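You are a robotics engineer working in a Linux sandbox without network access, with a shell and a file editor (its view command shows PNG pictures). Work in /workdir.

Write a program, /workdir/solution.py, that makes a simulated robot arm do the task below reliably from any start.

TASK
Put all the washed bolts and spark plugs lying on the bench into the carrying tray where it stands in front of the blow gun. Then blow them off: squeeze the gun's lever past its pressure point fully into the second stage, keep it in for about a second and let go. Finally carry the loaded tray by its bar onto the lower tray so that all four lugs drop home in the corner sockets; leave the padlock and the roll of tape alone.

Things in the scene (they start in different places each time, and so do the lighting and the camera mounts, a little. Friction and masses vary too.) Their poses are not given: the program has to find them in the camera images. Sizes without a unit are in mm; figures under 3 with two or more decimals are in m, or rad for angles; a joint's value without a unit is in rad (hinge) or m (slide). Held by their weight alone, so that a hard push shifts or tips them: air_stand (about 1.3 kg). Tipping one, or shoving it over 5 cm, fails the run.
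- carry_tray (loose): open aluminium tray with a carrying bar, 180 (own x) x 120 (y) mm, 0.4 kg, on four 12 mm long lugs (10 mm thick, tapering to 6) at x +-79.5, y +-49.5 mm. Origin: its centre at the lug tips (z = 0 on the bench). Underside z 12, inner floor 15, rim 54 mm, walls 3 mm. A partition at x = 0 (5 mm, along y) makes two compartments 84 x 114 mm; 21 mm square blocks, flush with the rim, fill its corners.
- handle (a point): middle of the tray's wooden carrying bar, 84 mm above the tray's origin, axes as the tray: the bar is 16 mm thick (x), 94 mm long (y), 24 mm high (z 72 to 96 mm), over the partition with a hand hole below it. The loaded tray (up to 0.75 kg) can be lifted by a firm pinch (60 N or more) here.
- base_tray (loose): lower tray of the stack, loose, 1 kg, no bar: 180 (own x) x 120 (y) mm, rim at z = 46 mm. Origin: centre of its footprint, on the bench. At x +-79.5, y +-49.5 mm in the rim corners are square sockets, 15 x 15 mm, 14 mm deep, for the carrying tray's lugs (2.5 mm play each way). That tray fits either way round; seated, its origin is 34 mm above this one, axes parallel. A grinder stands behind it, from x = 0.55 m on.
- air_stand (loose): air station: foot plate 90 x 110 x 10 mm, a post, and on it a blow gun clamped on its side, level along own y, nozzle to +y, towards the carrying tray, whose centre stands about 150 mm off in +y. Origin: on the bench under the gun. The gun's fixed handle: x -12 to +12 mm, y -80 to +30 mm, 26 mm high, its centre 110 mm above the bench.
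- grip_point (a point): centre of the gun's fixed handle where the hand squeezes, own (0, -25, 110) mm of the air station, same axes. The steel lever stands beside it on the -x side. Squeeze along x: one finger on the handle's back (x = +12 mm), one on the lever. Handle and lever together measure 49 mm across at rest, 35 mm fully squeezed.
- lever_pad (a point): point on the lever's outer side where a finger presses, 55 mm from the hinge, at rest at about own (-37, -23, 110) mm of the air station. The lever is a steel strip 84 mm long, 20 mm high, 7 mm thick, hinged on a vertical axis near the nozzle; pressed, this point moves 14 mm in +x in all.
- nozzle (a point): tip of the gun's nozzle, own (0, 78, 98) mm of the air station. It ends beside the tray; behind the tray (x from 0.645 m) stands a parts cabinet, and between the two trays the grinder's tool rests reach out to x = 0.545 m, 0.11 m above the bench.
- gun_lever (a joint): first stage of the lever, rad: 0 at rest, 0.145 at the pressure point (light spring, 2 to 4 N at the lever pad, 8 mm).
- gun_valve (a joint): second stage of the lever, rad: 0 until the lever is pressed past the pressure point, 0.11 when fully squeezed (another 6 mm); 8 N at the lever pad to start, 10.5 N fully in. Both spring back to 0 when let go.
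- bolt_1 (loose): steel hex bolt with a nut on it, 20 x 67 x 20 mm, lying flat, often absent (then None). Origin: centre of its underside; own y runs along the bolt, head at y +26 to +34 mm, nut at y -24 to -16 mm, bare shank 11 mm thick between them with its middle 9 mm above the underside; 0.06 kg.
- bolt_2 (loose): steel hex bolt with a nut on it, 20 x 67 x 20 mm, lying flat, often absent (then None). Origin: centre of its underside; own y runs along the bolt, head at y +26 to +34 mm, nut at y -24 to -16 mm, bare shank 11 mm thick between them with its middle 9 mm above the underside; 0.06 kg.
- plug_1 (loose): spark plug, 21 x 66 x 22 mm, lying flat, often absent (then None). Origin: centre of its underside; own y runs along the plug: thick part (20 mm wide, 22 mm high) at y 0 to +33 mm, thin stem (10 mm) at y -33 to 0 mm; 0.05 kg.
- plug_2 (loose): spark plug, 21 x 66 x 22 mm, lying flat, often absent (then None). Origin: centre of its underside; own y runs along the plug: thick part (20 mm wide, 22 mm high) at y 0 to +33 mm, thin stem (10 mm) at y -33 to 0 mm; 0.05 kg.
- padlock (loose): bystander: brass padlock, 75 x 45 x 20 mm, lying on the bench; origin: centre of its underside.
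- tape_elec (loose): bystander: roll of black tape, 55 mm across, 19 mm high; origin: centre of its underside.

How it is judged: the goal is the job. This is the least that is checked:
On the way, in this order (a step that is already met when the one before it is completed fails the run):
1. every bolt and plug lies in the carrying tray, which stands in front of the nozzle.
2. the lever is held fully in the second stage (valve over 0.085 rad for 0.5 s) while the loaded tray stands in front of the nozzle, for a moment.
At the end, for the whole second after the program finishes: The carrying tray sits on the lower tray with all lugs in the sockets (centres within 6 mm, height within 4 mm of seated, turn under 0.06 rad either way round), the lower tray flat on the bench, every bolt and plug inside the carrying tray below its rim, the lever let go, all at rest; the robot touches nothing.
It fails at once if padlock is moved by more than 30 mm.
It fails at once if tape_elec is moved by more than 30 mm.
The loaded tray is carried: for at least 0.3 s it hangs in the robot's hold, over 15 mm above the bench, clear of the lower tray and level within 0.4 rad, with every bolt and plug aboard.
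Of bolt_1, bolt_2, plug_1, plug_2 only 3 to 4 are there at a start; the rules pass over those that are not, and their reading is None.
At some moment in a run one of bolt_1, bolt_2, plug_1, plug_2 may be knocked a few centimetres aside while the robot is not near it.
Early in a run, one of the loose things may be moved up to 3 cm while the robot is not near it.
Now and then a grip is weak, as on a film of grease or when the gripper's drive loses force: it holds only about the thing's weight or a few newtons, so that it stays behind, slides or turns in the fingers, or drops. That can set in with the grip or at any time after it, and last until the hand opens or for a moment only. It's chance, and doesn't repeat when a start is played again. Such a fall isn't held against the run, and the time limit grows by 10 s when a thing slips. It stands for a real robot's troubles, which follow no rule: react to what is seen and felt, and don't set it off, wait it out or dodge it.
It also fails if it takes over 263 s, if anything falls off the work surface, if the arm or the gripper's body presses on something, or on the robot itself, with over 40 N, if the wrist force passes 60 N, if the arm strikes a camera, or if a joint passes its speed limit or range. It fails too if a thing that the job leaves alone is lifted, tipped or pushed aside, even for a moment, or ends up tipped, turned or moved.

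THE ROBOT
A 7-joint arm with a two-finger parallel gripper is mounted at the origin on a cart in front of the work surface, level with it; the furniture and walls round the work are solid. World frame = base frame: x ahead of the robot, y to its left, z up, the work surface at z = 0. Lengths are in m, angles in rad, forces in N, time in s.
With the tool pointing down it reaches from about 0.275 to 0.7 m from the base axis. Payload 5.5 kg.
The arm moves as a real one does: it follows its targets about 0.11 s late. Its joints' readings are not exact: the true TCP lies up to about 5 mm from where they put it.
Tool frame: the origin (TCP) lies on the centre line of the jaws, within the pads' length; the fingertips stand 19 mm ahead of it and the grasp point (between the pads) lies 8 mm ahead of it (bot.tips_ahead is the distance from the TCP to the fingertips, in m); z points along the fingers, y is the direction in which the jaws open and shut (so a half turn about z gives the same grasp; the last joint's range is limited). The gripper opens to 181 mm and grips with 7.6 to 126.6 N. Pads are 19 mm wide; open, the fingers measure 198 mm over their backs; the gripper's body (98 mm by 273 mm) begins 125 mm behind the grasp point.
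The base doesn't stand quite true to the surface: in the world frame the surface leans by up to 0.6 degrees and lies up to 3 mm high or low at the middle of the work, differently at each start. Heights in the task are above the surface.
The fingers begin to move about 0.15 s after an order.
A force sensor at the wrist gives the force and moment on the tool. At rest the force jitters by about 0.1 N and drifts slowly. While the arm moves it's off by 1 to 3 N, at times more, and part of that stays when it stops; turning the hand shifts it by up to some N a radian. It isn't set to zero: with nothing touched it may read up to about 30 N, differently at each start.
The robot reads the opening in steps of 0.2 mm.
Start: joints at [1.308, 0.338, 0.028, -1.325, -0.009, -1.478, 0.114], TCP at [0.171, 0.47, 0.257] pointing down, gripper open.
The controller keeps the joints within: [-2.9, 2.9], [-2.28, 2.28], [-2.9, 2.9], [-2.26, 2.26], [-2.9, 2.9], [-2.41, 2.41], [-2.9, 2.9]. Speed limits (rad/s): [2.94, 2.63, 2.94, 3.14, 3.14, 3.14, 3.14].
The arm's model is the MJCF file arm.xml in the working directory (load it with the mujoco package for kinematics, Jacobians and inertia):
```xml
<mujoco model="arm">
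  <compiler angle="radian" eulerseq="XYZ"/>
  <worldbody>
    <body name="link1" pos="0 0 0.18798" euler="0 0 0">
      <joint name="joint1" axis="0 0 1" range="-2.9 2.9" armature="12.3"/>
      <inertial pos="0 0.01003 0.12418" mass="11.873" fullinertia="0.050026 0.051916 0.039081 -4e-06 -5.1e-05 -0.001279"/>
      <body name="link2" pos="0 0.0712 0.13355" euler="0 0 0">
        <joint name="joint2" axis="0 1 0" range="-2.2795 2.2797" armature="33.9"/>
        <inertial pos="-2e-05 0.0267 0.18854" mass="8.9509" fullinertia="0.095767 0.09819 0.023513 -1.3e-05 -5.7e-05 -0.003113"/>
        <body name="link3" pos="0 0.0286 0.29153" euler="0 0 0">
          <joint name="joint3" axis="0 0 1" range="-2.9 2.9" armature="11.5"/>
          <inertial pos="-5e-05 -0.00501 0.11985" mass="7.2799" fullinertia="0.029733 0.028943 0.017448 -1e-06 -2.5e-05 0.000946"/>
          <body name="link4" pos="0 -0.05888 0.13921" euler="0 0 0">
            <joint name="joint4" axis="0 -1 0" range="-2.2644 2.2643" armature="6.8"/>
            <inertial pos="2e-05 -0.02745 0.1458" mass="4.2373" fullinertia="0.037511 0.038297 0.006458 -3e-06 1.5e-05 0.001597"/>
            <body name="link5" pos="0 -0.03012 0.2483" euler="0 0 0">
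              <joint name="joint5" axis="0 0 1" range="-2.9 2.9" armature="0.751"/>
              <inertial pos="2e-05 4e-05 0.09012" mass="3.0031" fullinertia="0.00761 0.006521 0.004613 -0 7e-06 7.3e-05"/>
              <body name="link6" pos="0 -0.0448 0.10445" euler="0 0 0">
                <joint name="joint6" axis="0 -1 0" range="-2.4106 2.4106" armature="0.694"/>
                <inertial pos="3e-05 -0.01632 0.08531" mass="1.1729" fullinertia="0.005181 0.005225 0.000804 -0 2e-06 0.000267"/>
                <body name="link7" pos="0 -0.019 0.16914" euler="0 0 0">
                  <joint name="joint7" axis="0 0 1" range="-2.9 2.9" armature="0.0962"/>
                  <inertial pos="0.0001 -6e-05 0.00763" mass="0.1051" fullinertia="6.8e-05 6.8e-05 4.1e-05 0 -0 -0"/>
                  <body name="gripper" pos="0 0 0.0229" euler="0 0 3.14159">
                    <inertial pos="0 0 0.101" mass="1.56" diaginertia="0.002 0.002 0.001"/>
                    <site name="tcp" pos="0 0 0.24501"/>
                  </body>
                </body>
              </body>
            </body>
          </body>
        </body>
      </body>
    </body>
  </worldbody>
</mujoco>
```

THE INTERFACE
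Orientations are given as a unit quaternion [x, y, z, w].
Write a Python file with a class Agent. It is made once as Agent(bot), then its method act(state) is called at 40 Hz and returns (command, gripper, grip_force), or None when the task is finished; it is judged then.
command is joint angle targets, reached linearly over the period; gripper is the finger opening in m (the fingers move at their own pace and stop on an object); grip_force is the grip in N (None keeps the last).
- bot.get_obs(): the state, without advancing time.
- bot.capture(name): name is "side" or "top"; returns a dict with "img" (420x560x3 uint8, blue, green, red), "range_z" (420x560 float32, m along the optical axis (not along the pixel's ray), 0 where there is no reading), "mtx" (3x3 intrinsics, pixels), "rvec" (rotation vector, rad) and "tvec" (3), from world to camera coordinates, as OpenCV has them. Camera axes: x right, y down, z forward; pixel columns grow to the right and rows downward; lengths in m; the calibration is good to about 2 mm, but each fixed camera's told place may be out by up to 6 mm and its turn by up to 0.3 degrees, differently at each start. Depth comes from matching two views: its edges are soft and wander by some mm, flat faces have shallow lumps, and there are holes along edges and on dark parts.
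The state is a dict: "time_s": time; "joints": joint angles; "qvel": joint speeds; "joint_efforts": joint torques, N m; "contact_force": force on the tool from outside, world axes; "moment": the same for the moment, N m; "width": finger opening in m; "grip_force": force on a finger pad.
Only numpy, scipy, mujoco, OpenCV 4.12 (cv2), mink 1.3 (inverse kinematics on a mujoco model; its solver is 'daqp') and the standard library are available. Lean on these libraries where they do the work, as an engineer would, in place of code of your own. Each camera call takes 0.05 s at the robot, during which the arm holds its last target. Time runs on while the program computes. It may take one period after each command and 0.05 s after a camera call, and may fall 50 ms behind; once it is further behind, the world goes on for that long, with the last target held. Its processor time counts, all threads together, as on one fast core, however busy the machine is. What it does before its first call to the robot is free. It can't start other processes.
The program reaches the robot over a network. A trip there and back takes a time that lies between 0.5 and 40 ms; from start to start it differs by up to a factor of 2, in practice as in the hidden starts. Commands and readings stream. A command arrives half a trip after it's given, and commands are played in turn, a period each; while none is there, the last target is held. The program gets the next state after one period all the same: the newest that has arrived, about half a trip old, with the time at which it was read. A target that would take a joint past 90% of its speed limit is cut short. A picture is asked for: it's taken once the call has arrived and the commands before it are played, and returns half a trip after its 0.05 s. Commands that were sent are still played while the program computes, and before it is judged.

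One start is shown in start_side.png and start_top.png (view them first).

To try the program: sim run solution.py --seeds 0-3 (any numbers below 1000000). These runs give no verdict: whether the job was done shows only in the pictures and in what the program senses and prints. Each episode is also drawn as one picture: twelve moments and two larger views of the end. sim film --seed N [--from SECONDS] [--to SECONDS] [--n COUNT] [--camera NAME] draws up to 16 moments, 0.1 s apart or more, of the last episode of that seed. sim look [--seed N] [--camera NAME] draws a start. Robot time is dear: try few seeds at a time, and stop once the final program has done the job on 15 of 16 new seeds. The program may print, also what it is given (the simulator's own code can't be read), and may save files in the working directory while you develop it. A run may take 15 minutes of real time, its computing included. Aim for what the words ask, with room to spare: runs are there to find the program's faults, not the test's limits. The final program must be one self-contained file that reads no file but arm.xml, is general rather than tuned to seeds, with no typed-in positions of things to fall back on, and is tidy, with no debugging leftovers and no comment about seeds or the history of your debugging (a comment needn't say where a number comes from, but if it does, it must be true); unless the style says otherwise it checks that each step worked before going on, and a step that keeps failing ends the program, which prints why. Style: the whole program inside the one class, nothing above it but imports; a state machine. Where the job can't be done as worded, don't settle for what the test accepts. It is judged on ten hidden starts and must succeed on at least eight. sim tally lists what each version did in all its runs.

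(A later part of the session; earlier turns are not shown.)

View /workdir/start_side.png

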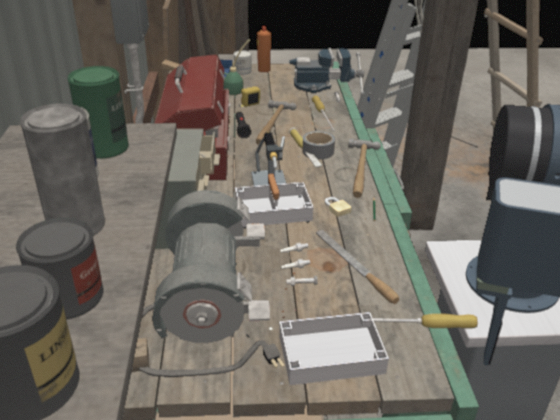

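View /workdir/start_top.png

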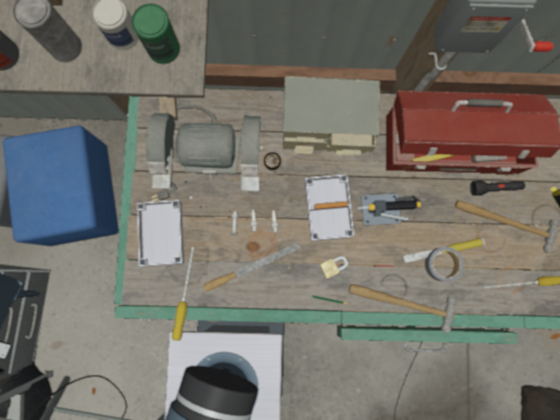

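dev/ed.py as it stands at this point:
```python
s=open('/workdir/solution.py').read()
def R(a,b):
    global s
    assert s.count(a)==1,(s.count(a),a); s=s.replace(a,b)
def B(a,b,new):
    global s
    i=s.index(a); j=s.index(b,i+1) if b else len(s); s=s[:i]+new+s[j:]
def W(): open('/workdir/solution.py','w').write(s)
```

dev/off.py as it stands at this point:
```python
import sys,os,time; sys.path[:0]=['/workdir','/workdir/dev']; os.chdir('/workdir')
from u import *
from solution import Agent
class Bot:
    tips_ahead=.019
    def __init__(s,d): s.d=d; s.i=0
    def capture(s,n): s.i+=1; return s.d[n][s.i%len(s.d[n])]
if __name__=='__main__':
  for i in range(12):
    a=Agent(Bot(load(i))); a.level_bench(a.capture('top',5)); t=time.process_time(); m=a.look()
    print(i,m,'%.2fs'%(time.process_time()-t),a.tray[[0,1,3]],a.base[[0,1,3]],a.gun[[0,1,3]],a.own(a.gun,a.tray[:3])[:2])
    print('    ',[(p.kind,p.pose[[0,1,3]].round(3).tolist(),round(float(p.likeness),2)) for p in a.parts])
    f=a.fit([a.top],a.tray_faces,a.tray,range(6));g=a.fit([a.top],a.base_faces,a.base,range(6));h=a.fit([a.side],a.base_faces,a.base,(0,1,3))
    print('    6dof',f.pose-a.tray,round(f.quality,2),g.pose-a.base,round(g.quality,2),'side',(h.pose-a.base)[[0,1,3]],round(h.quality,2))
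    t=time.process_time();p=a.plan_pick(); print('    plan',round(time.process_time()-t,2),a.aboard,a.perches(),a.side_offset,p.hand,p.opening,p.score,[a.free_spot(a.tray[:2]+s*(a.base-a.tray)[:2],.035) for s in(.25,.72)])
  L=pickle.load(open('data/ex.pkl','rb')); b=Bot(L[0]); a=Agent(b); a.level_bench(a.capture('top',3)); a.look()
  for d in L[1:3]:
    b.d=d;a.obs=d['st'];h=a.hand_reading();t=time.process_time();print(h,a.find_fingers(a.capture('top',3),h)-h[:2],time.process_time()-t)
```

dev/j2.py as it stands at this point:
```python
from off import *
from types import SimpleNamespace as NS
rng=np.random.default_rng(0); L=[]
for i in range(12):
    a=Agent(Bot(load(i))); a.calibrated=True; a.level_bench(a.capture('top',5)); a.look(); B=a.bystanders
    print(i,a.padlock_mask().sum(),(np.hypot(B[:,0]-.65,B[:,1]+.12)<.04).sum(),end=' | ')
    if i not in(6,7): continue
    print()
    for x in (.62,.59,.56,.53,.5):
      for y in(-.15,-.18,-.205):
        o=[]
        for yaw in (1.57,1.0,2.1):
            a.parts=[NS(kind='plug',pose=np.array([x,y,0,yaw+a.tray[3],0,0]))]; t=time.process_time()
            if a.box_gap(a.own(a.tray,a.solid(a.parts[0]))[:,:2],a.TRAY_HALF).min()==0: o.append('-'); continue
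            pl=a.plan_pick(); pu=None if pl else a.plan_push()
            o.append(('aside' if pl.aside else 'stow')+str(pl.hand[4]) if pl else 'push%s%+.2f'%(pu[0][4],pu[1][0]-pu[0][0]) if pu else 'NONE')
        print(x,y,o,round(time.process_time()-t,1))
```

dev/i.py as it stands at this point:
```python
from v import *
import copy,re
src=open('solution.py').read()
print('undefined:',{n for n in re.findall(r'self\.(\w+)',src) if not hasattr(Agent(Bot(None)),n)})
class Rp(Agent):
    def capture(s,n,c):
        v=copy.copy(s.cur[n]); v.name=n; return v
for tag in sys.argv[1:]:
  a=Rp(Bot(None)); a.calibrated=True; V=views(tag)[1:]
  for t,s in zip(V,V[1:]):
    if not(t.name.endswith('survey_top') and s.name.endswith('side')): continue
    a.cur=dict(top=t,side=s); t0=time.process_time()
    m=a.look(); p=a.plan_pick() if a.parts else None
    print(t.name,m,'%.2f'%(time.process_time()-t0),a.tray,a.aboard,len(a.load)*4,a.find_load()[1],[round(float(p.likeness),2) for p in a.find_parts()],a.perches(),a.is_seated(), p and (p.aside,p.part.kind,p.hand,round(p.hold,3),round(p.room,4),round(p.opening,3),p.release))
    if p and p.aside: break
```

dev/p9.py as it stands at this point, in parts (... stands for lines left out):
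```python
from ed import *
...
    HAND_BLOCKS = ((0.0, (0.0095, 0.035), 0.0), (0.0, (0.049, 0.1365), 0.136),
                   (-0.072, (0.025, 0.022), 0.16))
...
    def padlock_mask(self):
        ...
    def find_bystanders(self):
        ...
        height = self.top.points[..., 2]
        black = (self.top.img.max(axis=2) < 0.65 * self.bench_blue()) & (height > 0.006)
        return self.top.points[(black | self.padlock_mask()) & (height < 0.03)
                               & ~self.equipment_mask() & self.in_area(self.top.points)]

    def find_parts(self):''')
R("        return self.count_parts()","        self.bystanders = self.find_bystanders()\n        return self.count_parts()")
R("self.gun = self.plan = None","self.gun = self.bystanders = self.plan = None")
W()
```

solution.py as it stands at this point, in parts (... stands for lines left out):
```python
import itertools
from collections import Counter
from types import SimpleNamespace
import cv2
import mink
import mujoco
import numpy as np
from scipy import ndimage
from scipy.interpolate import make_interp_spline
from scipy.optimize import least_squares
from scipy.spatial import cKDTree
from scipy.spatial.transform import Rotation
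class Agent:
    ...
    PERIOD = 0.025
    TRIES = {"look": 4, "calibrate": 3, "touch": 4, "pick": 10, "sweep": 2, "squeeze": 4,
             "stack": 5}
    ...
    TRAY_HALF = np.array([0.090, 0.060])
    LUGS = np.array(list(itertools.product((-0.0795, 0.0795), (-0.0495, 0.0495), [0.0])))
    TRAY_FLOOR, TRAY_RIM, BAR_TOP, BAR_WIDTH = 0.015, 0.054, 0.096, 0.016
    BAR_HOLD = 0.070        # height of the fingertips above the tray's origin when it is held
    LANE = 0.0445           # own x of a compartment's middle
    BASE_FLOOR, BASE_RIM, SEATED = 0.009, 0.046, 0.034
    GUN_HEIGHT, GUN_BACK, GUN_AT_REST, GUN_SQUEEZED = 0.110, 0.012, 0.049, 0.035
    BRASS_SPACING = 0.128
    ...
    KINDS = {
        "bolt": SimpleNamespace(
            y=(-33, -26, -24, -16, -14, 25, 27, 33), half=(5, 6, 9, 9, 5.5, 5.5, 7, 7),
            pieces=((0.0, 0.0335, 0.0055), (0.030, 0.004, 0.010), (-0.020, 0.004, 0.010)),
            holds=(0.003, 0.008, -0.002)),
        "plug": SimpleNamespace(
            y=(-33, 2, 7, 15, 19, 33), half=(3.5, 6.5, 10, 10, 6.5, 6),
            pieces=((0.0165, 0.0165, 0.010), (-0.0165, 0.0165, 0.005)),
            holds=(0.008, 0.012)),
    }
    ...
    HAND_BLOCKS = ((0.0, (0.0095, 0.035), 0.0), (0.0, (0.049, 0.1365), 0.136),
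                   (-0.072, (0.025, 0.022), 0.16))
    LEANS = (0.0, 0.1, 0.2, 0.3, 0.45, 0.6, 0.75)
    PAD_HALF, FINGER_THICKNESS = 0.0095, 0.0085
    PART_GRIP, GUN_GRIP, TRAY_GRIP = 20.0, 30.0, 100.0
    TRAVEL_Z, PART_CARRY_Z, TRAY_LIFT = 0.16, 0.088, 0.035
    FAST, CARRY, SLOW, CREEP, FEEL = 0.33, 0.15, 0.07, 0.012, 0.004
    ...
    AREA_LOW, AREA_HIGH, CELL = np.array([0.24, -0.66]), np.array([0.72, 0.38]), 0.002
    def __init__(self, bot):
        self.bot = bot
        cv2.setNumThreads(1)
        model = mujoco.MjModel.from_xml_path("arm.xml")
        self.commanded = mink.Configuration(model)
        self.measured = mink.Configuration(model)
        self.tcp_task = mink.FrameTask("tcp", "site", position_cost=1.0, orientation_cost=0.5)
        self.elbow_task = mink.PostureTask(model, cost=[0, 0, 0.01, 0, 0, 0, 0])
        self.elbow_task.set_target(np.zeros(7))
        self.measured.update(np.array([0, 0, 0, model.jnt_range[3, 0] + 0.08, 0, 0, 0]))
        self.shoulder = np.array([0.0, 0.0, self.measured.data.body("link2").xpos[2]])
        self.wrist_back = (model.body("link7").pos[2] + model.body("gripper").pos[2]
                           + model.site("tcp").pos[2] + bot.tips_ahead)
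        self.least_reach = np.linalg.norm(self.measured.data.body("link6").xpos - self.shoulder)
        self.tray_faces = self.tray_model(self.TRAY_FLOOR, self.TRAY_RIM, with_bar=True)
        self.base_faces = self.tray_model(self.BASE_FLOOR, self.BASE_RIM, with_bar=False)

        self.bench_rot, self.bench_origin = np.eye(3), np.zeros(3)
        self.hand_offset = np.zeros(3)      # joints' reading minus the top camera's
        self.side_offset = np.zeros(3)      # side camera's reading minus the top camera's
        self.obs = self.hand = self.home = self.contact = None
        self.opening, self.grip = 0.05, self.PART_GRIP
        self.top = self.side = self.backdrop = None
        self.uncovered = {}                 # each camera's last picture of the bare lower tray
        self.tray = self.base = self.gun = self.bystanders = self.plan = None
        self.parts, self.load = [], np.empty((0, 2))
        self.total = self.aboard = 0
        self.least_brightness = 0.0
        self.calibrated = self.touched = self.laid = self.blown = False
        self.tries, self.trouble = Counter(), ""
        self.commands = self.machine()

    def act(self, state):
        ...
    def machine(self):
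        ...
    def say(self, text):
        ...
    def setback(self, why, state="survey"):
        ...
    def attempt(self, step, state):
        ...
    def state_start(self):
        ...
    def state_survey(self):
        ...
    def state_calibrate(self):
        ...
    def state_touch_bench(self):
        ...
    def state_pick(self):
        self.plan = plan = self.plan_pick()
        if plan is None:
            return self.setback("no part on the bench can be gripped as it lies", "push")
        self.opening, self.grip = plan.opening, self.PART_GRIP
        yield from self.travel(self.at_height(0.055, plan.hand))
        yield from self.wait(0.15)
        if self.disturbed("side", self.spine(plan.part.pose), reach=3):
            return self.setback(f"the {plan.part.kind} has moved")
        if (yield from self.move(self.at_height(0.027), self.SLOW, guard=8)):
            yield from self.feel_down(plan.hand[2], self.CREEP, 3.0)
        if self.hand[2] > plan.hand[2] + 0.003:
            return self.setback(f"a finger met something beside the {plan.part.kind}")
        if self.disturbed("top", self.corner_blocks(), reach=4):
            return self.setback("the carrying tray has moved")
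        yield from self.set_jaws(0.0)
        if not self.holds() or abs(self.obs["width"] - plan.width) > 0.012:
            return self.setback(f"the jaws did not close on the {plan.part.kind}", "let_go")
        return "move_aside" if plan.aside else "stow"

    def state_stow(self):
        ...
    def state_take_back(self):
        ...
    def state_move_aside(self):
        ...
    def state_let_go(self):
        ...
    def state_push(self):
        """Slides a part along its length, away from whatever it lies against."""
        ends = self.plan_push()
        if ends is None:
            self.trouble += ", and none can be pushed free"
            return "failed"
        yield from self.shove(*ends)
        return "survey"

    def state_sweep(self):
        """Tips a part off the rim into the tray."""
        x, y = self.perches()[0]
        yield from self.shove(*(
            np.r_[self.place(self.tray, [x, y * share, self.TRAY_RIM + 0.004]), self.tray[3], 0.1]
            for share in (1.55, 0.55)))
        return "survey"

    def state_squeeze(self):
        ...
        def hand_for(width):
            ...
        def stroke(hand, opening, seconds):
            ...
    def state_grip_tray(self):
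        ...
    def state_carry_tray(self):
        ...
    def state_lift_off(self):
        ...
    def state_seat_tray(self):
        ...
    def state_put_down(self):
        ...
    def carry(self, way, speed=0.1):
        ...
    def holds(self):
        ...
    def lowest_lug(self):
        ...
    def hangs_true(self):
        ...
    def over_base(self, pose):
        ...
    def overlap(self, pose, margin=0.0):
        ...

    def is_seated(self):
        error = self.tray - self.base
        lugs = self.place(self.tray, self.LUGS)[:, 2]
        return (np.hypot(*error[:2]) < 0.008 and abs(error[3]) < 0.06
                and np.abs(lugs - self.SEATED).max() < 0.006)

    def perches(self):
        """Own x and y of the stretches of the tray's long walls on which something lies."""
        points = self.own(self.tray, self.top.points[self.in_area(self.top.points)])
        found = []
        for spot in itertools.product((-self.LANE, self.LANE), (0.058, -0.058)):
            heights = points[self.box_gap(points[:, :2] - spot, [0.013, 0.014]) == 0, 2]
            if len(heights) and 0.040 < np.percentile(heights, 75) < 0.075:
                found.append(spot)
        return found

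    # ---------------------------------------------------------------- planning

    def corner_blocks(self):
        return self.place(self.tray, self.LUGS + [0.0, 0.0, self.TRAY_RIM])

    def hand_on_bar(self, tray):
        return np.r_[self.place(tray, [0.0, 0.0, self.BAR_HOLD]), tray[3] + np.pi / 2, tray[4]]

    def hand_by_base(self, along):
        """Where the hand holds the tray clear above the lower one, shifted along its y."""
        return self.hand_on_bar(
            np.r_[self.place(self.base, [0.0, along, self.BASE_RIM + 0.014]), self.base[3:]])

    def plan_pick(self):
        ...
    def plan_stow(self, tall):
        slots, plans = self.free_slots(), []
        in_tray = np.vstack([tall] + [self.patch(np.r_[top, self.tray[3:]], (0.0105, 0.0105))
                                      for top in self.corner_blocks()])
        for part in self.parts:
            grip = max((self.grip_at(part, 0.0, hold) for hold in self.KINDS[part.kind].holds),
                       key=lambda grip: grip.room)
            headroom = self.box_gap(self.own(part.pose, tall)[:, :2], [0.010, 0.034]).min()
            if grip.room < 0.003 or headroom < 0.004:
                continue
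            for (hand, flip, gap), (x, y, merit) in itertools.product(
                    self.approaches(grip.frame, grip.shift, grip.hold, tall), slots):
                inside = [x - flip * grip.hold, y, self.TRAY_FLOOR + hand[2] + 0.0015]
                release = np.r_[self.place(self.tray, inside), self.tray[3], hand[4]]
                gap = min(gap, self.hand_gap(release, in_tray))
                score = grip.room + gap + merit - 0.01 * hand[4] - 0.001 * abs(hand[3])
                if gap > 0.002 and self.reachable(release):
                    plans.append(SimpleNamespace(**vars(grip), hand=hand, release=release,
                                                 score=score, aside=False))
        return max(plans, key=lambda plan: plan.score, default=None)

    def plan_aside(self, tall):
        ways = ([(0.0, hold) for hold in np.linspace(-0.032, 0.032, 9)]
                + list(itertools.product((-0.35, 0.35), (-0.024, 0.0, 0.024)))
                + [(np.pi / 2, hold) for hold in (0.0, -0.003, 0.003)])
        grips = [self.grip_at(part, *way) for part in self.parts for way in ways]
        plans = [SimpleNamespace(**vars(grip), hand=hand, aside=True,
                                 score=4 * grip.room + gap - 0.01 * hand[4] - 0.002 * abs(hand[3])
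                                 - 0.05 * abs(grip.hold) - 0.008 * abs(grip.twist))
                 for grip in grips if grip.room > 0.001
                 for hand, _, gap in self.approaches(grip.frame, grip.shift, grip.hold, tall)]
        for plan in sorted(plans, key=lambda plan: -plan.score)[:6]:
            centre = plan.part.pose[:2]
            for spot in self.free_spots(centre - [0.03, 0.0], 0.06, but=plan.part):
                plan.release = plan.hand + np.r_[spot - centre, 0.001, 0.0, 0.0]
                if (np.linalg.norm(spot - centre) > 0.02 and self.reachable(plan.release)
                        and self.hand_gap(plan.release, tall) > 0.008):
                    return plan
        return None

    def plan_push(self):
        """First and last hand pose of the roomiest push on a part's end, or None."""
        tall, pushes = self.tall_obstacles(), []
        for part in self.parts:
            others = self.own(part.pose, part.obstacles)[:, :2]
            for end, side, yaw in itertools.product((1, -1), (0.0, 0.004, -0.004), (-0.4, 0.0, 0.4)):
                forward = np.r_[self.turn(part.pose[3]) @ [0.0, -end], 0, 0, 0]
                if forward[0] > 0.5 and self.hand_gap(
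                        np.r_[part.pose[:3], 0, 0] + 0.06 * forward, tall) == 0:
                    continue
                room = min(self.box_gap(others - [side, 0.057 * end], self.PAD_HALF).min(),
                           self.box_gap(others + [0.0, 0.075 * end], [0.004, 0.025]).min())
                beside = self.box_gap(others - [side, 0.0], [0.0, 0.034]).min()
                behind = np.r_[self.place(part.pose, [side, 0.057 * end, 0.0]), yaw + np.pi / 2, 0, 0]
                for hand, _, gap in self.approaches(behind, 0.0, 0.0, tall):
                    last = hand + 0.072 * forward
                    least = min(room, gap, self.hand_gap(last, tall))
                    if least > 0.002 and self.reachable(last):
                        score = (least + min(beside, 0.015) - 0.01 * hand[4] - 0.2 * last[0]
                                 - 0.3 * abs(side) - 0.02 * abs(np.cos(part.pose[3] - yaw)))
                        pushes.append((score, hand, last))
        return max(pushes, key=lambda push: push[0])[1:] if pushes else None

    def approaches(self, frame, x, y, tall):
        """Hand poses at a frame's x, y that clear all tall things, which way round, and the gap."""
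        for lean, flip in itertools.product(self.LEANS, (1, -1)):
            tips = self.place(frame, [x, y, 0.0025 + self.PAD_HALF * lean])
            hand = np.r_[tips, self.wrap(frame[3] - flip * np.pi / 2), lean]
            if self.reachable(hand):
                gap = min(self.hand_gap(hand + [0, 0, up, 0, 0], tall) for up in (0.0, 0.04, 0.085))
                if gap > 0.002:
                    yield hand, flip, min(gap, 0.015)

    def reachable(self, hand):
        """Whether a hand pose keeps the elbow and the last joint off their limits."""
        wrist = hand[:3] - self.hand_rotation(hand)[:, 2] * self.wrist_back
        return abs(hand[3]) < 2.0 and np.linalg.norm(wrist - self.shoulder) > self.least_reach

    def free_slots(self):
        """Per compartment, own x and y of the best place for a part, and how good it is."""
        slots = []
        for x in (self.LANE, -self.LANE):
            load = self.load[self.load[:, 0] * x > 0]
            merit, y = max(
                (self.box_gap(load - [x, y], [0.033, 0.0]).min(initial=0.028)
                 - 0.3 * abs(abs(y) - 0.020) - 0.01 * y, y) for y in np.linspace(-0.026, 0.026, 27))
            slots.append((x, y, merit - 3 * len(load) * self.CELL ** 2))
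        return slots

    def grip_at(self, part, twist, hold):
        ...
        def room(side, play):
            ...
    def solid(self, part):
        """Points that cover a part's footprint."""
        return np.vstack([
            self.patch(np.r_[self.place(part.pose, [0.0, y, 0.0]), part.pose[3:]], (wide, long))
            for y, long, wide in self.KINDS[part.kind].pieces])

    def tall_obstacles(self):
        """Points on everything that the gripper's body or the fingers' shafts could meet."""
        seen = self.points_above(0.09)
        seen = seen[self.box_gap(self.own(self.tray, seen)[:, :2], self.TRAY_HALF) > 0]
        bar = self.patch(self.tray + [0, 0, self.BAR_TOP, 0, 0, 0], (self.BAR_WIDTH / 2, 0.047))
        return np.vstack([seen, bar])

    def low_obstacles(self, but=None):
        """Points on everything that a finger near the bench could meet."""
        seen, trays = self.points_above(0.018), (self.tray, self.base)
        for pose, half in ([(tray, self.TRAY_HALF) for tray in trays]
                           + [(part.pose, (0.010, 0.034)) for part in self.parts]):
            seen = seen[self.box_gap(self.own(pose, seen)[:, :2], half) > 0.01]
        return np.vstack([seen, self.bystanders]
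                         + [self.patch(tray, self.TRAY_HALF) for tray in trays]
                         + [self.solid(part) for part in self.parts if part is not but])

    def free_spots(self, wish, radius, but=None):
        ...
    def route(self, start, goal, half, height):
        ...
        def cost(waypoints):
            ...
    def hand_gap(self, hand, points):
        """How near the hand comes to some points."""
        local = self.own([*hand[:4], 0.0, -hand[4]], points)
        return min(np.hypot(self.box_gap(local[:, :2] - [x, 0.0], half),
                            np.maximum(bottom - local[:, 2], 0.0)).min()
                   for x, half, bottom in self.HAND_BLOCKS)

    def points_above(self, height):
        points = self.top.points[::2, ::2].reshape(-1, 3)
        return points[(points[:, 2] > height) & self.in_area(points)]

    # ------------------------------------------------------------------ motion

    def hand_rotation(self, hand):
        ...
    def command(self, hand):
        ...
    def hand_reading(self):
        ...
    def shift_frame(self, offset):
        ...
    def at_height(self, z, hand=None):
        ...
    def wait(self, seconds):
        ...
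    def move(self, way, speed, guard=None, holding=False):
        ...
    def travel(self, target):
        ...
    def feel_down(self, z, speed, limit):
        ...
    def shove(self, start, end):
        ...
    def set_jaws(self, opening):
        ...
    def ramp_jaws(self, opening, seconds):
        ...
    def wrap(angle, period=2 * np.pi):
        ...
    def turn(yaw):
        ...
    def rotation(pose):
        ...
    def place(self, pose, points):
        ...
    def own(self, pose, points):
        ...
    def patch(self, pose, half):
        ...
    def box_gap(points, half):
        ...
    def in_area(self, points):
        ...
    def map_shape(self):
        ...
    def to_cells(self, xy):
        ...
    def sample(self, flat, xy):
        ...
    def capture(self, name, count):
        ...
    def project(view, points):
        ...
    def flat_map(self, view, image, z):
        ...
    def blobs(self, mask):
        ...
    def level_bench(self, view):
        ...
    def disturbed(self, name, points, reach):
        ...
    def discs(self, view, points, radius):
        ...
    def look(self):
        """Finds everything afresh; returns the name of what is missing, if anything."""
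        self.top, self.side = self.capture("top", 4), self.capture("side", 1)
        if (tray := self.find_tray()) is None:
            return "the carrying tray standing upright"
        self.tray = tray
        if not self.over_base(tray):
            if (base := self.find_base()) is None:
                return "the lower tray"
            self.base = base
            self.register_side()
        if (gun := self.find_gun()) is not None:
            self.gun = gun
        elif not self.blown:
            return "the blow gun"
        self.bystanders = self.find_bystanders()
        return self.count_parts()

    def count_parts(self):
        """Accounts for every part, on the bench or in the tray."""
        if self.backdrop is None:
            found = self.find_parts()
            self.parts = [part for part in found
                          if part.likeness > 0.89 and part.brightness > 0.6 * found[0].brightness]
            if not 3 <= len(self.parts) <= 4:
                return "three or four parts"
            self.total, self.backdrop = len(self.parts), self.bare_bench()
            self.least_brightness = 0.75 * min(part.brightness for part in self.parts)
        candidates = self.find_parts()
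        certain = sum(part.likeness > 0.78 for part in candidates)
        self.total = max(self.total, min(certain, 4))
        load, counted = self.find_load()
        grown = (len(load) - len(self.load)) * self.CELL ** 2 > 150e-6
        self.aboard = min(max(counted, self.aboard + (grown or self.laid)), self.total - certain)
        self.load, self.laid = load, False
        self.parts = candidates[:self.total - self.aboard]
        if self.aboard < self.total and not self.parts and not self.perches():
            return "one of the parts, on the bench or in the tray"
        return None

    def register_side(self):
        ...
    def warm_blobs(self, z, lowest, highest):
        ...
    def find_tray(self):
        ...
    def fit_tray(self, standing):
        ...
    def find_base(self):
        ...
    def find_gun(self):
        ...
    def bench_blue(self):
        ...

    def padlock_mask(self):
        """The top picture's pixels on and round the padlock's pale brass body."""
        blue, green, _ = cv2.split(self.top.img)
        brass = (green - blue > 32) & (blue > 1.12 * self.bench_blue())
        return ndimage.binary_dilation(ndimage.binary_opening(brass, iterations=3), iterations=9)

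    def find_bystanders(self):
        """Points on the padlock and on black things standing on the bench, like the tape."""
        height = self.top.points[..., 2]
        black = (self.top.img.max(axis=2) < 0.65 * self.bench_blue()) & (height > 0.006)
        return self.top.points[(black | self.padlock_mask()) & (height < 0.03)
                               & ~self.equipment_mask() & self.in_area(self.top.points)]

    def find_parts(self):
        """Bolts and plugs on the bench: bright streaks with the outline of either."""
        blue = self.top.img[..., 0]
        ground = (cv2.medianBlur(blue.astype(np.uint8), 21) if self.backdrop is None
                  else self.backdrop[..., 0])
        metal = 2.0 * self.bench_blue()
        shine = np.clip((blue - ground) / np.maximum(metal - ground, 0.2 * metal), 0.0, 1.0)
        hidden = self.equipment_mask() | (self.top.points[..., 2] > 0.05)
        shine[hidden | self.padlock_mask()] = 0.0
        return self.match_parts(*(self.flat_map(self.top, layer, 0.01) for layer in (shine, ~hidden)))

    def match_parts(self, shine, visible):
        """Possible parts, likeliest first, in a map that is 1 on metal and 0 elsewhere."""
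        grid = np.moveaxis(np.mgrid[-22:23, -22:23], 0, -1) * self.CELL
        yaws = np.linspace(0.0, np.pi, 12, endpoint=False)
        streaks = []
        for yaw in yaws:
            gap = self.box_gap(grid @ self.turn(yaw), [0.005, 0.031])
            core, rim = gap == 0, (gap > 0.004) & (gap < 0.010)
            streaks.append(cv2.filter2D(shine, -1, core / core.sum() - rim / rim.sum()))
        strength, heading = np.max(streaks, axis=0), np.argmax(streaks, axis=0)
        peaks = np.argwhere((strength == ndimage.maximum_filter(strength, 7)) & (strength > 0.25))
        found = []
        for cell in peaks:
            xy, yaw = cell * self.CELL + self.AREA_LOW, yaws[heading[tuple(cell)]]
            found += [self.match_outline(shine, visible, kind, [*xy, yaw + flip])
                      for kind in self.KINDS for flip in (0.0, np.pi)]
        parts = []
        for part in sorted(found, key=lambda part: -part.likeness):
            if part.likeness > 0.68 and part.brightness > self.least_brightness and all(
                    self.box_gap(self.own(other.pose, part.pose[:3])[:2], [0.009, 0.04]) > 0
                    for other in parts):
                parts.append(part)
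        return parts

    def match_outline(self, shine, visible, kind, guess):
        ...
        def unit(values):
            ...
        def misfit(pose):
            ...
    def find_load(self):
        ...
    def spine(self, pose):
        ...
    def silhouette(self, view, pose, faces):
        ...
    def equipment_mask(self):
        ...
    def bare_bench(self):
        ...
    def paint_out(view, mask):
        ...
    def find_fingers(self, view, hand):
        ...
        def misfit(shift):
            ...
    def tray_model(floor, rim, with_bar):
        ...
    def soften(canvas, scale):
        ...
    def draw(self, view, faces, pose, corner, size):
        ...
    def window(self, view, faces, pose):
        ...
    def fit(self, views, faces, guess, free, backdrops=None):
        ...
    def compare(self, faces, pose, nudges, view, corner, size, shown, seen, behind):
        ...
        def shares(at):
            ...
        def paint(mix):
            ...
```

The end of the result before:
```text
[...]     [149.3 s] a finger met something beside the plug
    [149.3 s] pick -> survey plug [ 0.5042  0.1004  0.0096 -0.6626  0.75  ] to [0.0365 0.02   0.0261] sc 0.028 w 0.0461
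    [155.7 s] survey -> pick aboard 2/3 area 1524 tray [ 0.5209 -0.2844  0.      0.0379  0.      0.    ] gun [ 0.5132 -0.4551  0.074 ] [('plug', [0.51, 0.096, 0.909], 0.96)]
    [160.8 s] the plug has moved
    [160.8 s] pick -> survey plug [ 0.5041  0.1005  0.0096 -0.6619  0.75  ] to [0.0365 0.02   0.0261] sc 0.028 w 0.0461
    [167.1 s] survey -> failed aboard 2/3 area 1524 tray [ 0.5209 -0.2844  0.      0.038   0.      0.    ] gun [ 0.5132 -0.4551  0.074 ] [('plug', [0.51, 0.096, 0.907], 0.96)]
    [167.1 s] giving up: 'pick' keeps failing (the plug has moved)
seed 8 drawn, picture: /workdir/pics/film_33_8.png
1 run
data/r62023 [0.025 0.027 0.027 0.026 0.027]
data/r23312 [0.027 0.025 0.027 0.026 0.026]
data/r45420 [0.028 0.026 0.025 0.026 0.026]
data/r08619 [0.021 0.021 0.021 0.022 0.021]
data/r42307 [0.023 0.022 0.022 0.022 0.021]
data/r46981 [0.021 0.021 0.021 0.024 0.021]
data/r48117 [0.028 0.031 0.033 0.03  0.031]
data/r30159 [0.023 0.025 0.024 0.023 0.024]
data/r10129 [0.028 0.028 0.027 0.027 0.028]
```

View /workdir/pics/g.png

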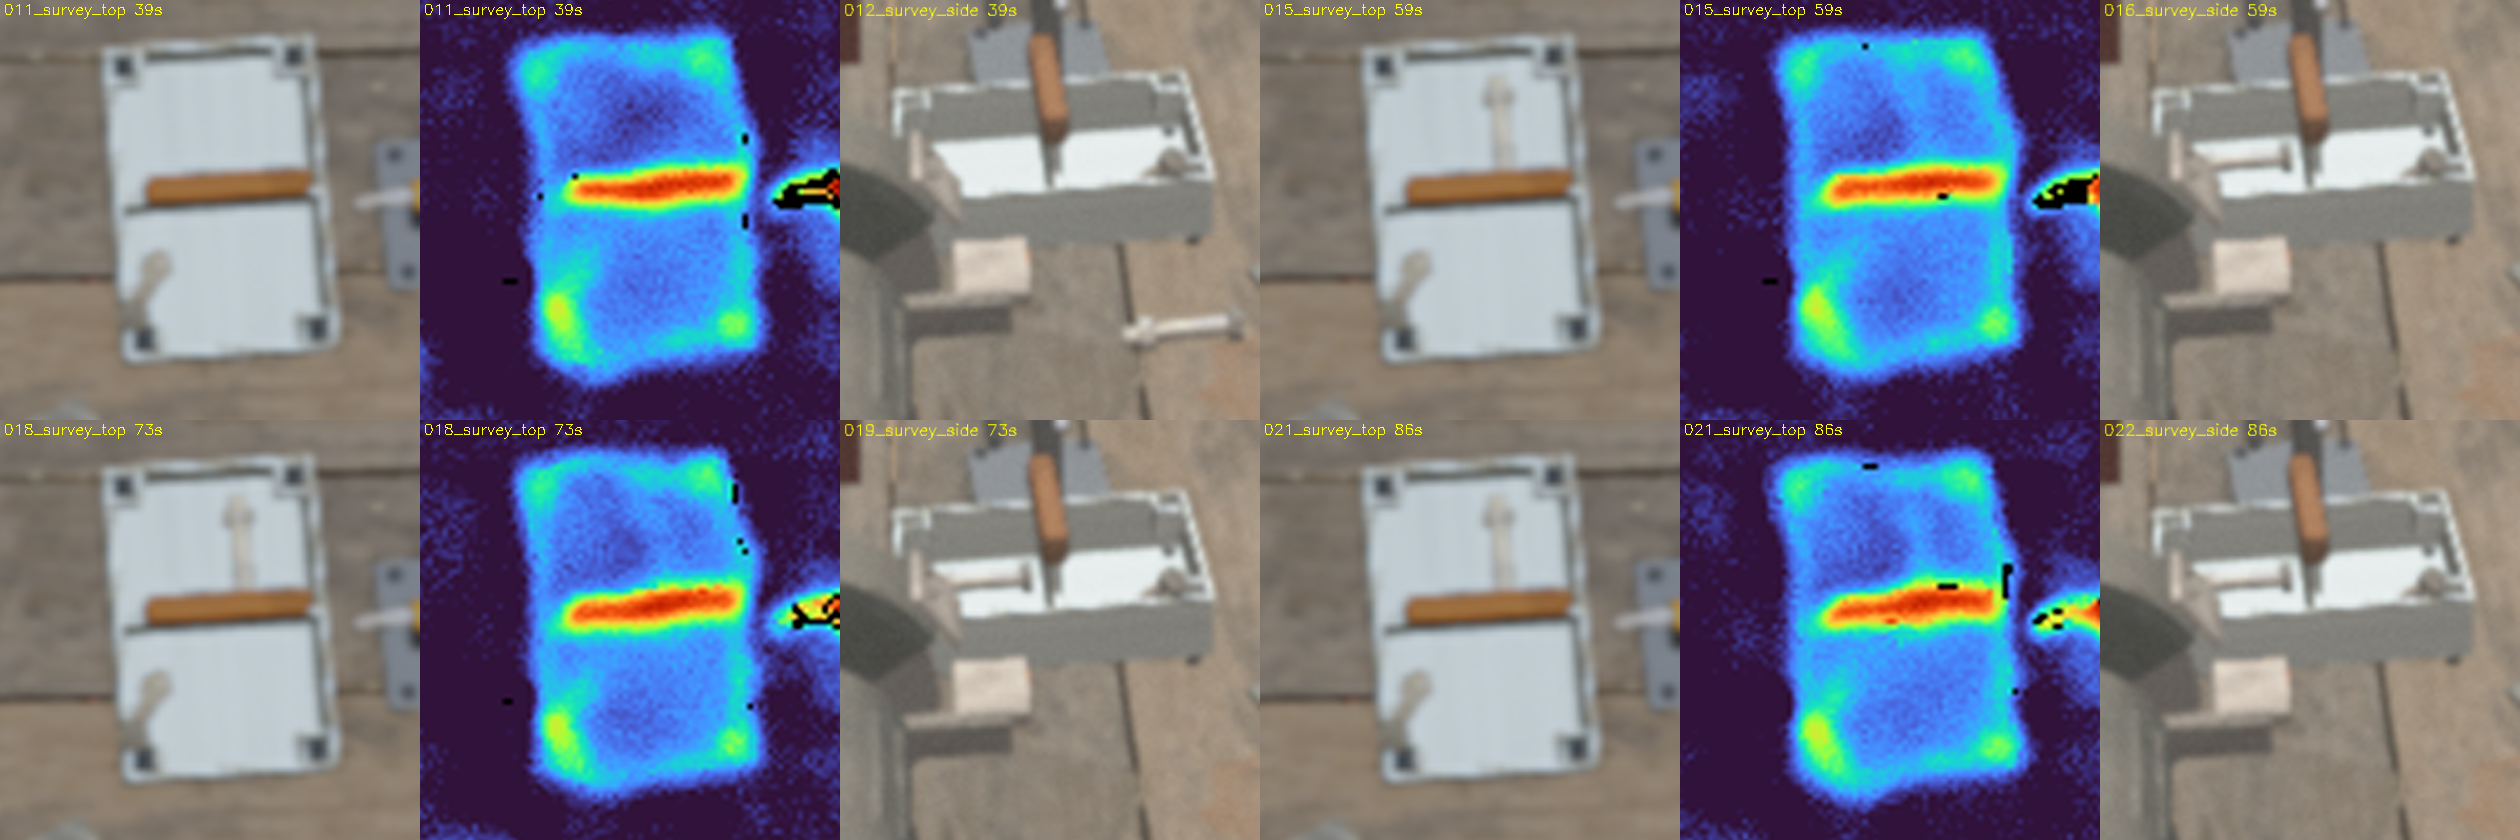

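```bash
cd /workdir/dev; cat > p13.py <<'E'
from ed import *
B("    def perches(self)","    # ---------------------------------------------------------------- planning",'''    def perches(self):
        """Own x and y of parts that lie on the tray's long walls or lean on a corner block."""
        points = self.own(self.tray, self.top.points[self.in_area(self.top.points)])

        def raised(spot, level):
            heights = points[self.box_gap(points[:, :2] - spot, 0.013) == 0, 2]
            return len(heights) > 0 and level < np.percentile(heights, 80) < 0.075

        found = []
        for signs in itertools.product((-1, 1), repeat=2):
            wall, block = np.multiply(signs, [[self.LANE, 0.058], [0.066, 0.05]])
            if raised(wall, 0.040):
                found.append(wall)
            elif raised(block, 0.046) and np.sum(self.box_gap(self.load - wall, 0.02) == 0) > 15:
                found.append(block)
        return found

''')
R("[x, y * share, self.TRAY_RIM + 0.004]), self.tray[3], 0.1]\n            for share in (1.55, 0.55)))","[x, along * np.sign(y), self.TRAY_RIM + 0.003]),\n                  self.tray[3], 0.1] for along in (0.088, 0.025)))")
R("self.approaches(grip.frame, grip.shift, grip.hold, tall), slots)","self.approaches(grip, tall), slots)")
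R("self.approaches(grip.frame, grip.shift, grip.hold, tall)]","self.approaches(grip, tall)]")
R("if gap > 0.002 and self.reachable(release):","if gap > 0.002 and hand[4] <= 0.3 and self.reachable(release):")
R("score=4 * grip.room + gap - 0.01 * hand[4]","score=4 * grip.room + gap - 0.02 * hand[4]")
B("    def plan_push","    def reachable",'''    def plan_push(self):
        """First and last hand pose of the best push, lengthwise or towards the robot; or None."""
        tall, pushes = self.tall_obstacles(), []
        for part in self.parts:
            ways = [(part.pose[3] + flip, side, 0.004)
                    for flip in (0.0, np.pi) for side in (0.0, 0.004, -0.004)]
            ways += [(np.pi / 2 + slant, 0.0, 0.02) for slant in (0.0, 0.5, -0.5)]
            for heading, side, lane in ways:
                frame = np.r_[part.pose[:3], heading, 0.0, 0.0]
                solid, others = (self.own(frame, points)[:, :2]
                                 for points in (self.solid(part), part.obstacles))
                back = solid[np.abs(solid[:, 0] - side) < 0.016, 1].min()
                first, last, goal = self.place(
                    frame, [[side, back - 0.023, 0], [side, back + 0.048, 0], [0, 0.057, 0]])
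                ahead = self.box_gap(others - [0.0, 0.075], [lane, 0.025]).min()
                beside = self.box_gap(others - [side, 0.0], [0.0, 0.034]).min()
                if goal[0] > frame[0] + 0.02 and self.hand_gap(np.r_[goal, 0, 0], tall) == 0:
                    continue
                for yaw in (-0.4, 0.0, 0.4):
                    spot = SimpleNamespace(part=part, frame=np.r_[first, yaw + np.pi / 2, 0, 0],
                                           shift=0.0, hold=0.0, opening=0.0)
                    for hand, _, gap in self.approaches(spot, tall):
                        end = np.r_[last[:2], hand[2:]]
                        room = min(ahead, gap, self.hand_gap(end, tall))
                        if room > 0.002 and self.reachable(end):
                            score = (room + min(beside, 0.015) - 0.02 * hand[4] - 0.2 * goal[0]
                                     - 0.3 * abs(side) - lane - 0.01 * abs(np.cos(heading - yaw)))
                            pushes.append((score, hand, end))
        return max(pushes, key=lambda push: push[0])[1:] if pushes else None

    def approaches(self, grip, tall):
        """Untried hand poses for a grip that clear everything, which way round, and the gap."""
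        for lean, flip in itertools.product(self.LEANS, (1, -1)):
            tips = self.place(grip.frame, [grip.shift, grip.hold, 0.0025 + self.PAD_HALF * lean])
            hand = np.r_[tips, self.wrap(grip.frame[3] - flip * np.pi / 2), lean]
            tried = any(np.all(np.abs(hand - other) < [0.004, 0.004, 1.0, 0.15, 0.21])
                        for other in self.failed_grips)
            if (tried or not self.reachable(hand)
                    or self.finger_gap(hand, grip.opening, grip.part.obstacles) < 0.001):
                continue
            gap = min(self.hand_gap(hand + [0, 0, up, 0, 0], tall) for up in (0.0, 0.04, 0.085))
            if gap > 0.002:
                yield hand, flip, min(gap, 0.015)

''')
R('''    def points_above(self''','''    def finger_gap(self, hand, opening, tops):
        """How near the leaning fingers come to low things, given by points on their tops."""
        x, y, z = self.own([*hand[:4], 0.0, 0.0], tops).T
        x = x + np.clip(-x, 0.0, np.maximum(z, 0.0) * np.tan(hand[4]))
        y = np.abs(y) - (opening + self.FINGER_THICKNESS) / 2
        return self.box_gap(np.column_stack([x, y]),
                            [self.PAD_HALF, self.FINGER_THICKNESS / 2]).min()

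    def points_above(self''')
R("self.place(part.pose, [0.0, y, 0.0]), part.pose[3:]], (wide, long))","self.place(part.pose, [0, y, 0.02]), part.pose[3:]], (wide, long))")
R("cover a part's footprint","cover a part's top")
B("        seen, trays = self.points_above(0.018)","            seen = seen[",'''        seen = self.points_above(0.018)
        trays = [pose + [0, 0, rim, 0, 0, 0]
                 for pose, rim in ((self.tray, self.TRAY_RIM), (self.base, self.BASE_RIM))]
        for pose, half in ([(tray, self.TRAY_HALF) for tray in trays]
                           + [(part.pose, (0.010, 0.034)) for part in self.parts]):
''')
R('''        if self.hand[2] > plan.hand[2] + 0.003:
''','''        if self.hand[2] > plan.hand[2] + 0.003:
            self.failed_grips.append(plan.hand)
''')
R('''> 0.012:
            return self.setback(f"the jaws''','''> 0.012:
            self.failed_grips.append(plan.hand)
            return self.setback(f"the jaws''')
R('''not self.holds() or abs(self.obs["width"] - plan.width) > 0.012:''','''not self.holds() or (not plan.aside and abs(self.obs["width"] - plan.width) > 0.011):''')
R("        self.parts, self.load = [], np.empty((0, 2))","        self.parts, self.failed_grips, self.load = [], [], np.empty((0, 2))")
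R('''        yield from self.shove(*ends)
''','''        self.failed_grips.append(ends[0])
        yield from self.shove(*ends)
''')
s_=None
R("Slides a part along its length, away from whatever it lies against.","Slides a part away from whatever hems it in.")
B("    def find_bystanders","    def find_parts",'''    def find_bystanders(self):
        """Points on things too low to show in depth alone: padlock, black tape, steel tools."""
        height, wood = self.top.points[..., 2], self.bench_blue()
        black = (self.top.img.max(axis=2) < 0.65 * wood) & (height > 0.006)
        steel = ndimage.binary_opening(self.backdrop[..., 0] > 1.25 * wood, iterations=2)
        return self.top.points[(black | steel | self.padlock_mask()) & (height < 0.03)
                               & ~self.equipment_mask() & self.in_area(self.top.points)]

''')
R("        self.bystanders = self.find_bystanders()\n","")
R("self.gun = self.bystanders = self.plan","self.gun = self.plan")
R("[seen, self.bystanders]","[seen, self.find_bystanders()]")
R('''        parts = []
        for part in sorted(found''','''        for part in found:
            part.likeness -= 0.6 * max(0.8 - part.brightness / self.part_brightness, 0.0)
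        parts = []
        for part in sorted(found''')
R("part.likeness > 0.68 and part.brightness > self.least_brightness and all(","part.likeness > 0.66 and all(")
R("self.least_brightness = 0.75 * min(","self.part_brightness = min(")
R("self.least_brightness = 0.0","self.part_brightness = 0.35")
R("sum(part.likeness > 0.78 for part in candidates)","sum(part.likeness > 0.78 and part.brightness > 0.75 * self.part_brightness\n                      for part in candidates)")
import ed; ed.s=ed.s.replace("failed_grips","spent_poses")
W()
E
python p13.py; cd ..; export OMP_NUM_THREADS=1 OPENBLAS_NUM_THREADS=1; cat > dev/j2.py <<'E'
from off import *
from types import SimpleNamespace as NS
a=Agent(Bot(load(8))); a.calibrated=True; a.level_bench(a.capture('top',5)); a.look(); T=0
for x in (.58,.55,.52,.49,.42,.39,.36):
    row=[]
    for y in(.09,.05,0,-.06,-.12,-.18):
        o=''
        for yaw in (0,.5,1.0,1.57,2.1,2.6):
            a.parts=[NS(kind='plug',pose=np.array([x,y,0,yaw,0,0]))]; t=time.process_time()
            pl=a.plan_pick(); pu=None if pl else a.plan_push(); T=max(T,time.process_time()-t)
            o+=('a' if pl.aside else 's')+str(int(pl.hand[4]*10)) if pl else 'p%d'%(pu[0][4]*10) if pu else '..'
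        row.append(o)
    print(x,' | '.join(row))
print(T)
E
python dev/j2.py; python dev/i.py r48117 | head -5 | cut -c1-330;  python dev/mk.py dev/inj.py; sim run dev/dbg.py --seeds 8 | sed 's/base \[.*gun/gun/' | cut -c1-260
```

```text
0.58 a4..a4a2.... | a4..a4a2.... | ....a3a2a4.. | p4.......... | p4a2..a4s1a3 | p4p4a4a0s2a4
0.55 a2a6a2s1a3a6 | a2a7a3s1a2a6 | a2..a1s1a2a6 | p2a6a1a0a1a1 | a1a1a1s1s1a0 | a4a0a3s1s0s2
0.52 a0a4a2s0s1a3 | a0a6a1s0a0a4 | a0a3s2s0s2a3 | a0a4a0a0a0s2 | s3a0s2s0s0s0 | s0a0a1s0s0s0
0.49 p0a6a1s0s0a1 | a0a1s0s0s1a3 | a0a1s1s0s1a1 | a2a2s1s0s0s1 | s3a1s1s0s0s0 | s0a0s2s0s0s0
0.42 s0s0s0s0s0s0 | s0s0s0s0s0s0 | s0s0s0s0s0s0 | s0s0s0s0s0s0 | s0s0s0s0s0s0 | s0s0s0s0s0s0
0.39 s0s0s0s0s0s0 | s0s0s0s0s0s0 | s0s0s0s0s0s0 | s0s0s0s0s0s0 | s0s0s0s0a0s0 | s0s0s0s0s0s0
0.36 s0s0s0s0s0s0 | s0s0s0s0s0s0 | s0s0s0s0s0s0 | a0a0a0a0a0a0 | s0s0a0a0a0s0 | s0s0s0s0s0s0
0.5351543029999997
undefined: set()
002_survey_top None 0.76 [ 0.5209 -0.2843  0.      0.0379  0.      0.    ] 0 0 0 [0.96, 0.96, 0.96] [] False (False, 'bolt', array([ 0.4723, -0.0779,  0.0025, -0.0305,  0.    ]), 0.003, 0.006, np.float64(0.037), array([ 0.5632, -0.3027,  0.019 ,  0.0379,  0.    ]))
007_survey_top None 0.51 [ 0.5209 -0.2843  0.      0.0379  0.      0.    ] 0 0 0 [0.96, 0.96, 0.96] [] False (False, 'bolt', array([ 0.4723, -0.078 ,  0.0025, -0.0259,  0.    ]), 0.003, 0.006, np.float64(0.037), array([ 0.5631, -0.3028,  0.019 ,  0.0379,  0.    ]))
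011_survey_top None 0.48 [ 0.5209 -0.2843  0.      0.0378  0.      0.    ] 1 692 1 [0.96, 0.96] [array([-0.066,  0.05 ])] False (False, 'bolt', array([ 0.4559, -0.1417,  0.0025,  0.0494,  0.    ]), 0.003, 0.006, np.float64(0.037), array([ 0.5632, -0.3028,  0.019 ,  0.0378,  0.    ]))
015_survey_top None 0.56 [ 0.5209 -0.2844  0.      0.0377  0.      0.    ] 2 1532 2 [0.96] [array([-0.066,  0.05 ])] False (True, 'plug', array([ 0.5106,  0.0954,  0.0068, -0.6571,  0.45  ]), np.float64(0.0), 0.006, np.float64(0.046), array([ 0.4806,  0.0534,  0.0078, -0.6571,  0.45  ]))
seed 8: ran (174.58 s, 6.5 s of it while the program computed)
  peaks (forces smoothed over 0.04 s; joint_speed as a share of its limit): {'wrist_N': 13.96, 'joint_speed': 0.68}
  printed:
    TAG r48117
    [  2.2 s] survey -> calibrate aboard 0/3 area 0 tray [ 0.5209 -0.2843  0.      0.0378  0.      0.    ] gun [ 0.5132 -0.4551  0.074 ] [('bolt', [0.475, -0.078, 1.539], 0.96), ('bolt', [0.459, -0.142, 1.62], 0.96), ('plug', [0.476, -0.022, 1.47], 0.96)]
    [ 16.3 s] touch_bench -> survey [ 0.0028  0.0046 -0.0048]
    [ 21.1 s] survey -> pick aboard 0/3 area 0 tray [ 0.5209 -0.2843  0.      0.0379  0.      0.    ] gun [ 0.5132 -0.4551  0.074 ] [('bolt', [0.475, -0.078, 1.54], 0.96), ('bolt', [0.459, -0.142, 1.62], 0.96), ('plug', [0.51, 0.096, 0.913], 0.96)]
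    [ 28.2 s] pick -> stow bolt [ 0.4723 -0.0779  0.0025 -0.0313  0.    ] to [ 0.0415 -0.02    0.019 ] sc 0.049 w 0.0103
    [ 28.2 s] INJECT perch
    [ 39.8 s] a part lies on the tray's rim
    [ 39.8 s] survey -> sweep aboard 1/3 area 700 tray [ 0.5209 -0.2843  0.      0.0376  0.      0.    ] gun [ 0.5132 -0.4551  0.074 ] [('bolt', [0.459, -0.142, 1.62], 0.96), ('plug', [0.51, 0.096, 0.909], 0.96)]
    [ 52.6 s] survey -> pick aboard 1/3 area 1204 tray [ 0.521  -0.2844  0.      0.0383  0.      0.    ] gun [ 0.5132 -0.4551  0.074 ] [('bolt', [0.459, -0.142, 1.618], 0.96), ('plug', [0.51, 0.096, 0.908], 0.96)]
    [ 59.8 s] pick -> stow bolt [ 0.4559 -0.1417  0.0025  0.0473  0.    ] to [ 0.0415 -0.02    0.019 ] sc 0.049 w 0.0103
    [ 72.5 s] survey -> pick aboard 2/3 area 2040 tray [ 0.521  -0.2844  0.      0.0388  0.      0.    ] gun [ 0.5131 -0.455   0.0737] [('plug', [0.51, 0.096, 0.913], 0.96)]
    [ 79.9 s] pick -> move_aside plug [ 0.5111  0.0975  0.0044 -0.3081  0.2   ] to [-0.0266  0.3412  0.0054] sc 0.032 w 0.0201
    [ 89.7 s] survey -> pick aboard 2/3 area 2056 tray [ 0.521  -0.2844  0.      0.0389  0.      0.    ] gun [ 0.5132 -0.4551  0.074 ] [('plug', [0.482, 0.055, 1.257], 0.96)]
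    [ 96.7 s] pick -> stow plug [ 0.4742  0.0579  0.0025 -0.3136  0.    ] to [0.0365 0.02   0.019 ] sc 0.046 w 0.0198
    [110.4 s] survey -> squeeze aboard 3/3 area 2804 tray [ 0.521  -0.2844  0.      0.0376  0.      0.    ] gun [ 0.5132 -0.4551  0.074 ] []
    [118.4 s] INJECT gun
    [122.6 s] the lever did not stay fully in
    [127.4 s] survey -> squeeze aboard 3/3 area 2776 tray [ 0.521  -0.2844  0.      0.0376  0.      0.    ] gun [ 0.5123 -0.4545  0.0959] []
    [143.9 s] survey -> grip_tray aboard 3/3 area 2780 tray [ 0.521  -0.2844  0.      0.0376  0.      0.    ] gun [ 0.5115 -0.4543  0.1154] []
    [152.0 s]    held: at [ 0.5172 -0.2848  0.0372] slip [ 0.0037 -0.0016 -0.0017 -0.0046  0.0186] pitch 0.004 q 0.936
    [154.6 s]    held: at [ 0.4271 -0.1599  0.0356] slip [ 0.0032  0.002  -0.0008  0.0046  0.0175] pitch 0.010 q 0.934
    [157.2 s]    held: at [0.3935 0.0312 0.0364] slip [ 0.0019  0.0024 -0.0014 -0.0006  0.0175] pitch 0.007 q 0.964
    [158.5 s]    held: at [0.3932 0.0312 0.0612] slip [ 0.0026  0.0026 -0.0005 -0.0006  0.0192] pitch 0.007 q 0.962
    [161.1 s]    held: at [0.4056 0.1776 0.0581] slip [0.0006 0.0052 0.0002 0.0014 0.0202] pitch 0.007 q 0.969
    [162.5 s]    held: at [0.407  0.1855 0.0553] slip [ 0.0005  0.0038 -0.0008  0.0002  0.0202] pitch 0.005 q 0.967
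    [168.4 s] put_down -> let_go contact [0.408  0.1912 0.1037 1.4989 0.0003]
    [173.0 s] survey -> done aboard 3/3 area 3168 tray [ 0.4071  0.1863  0.0344 -0.0718 -0.0112  0.0031] gun [ 0.5115 -0.4543  0.1167] []
    [173.0 s] job done
seed 8 drawn, picture: /workdir/pics/film_34_8.png
1 run
```

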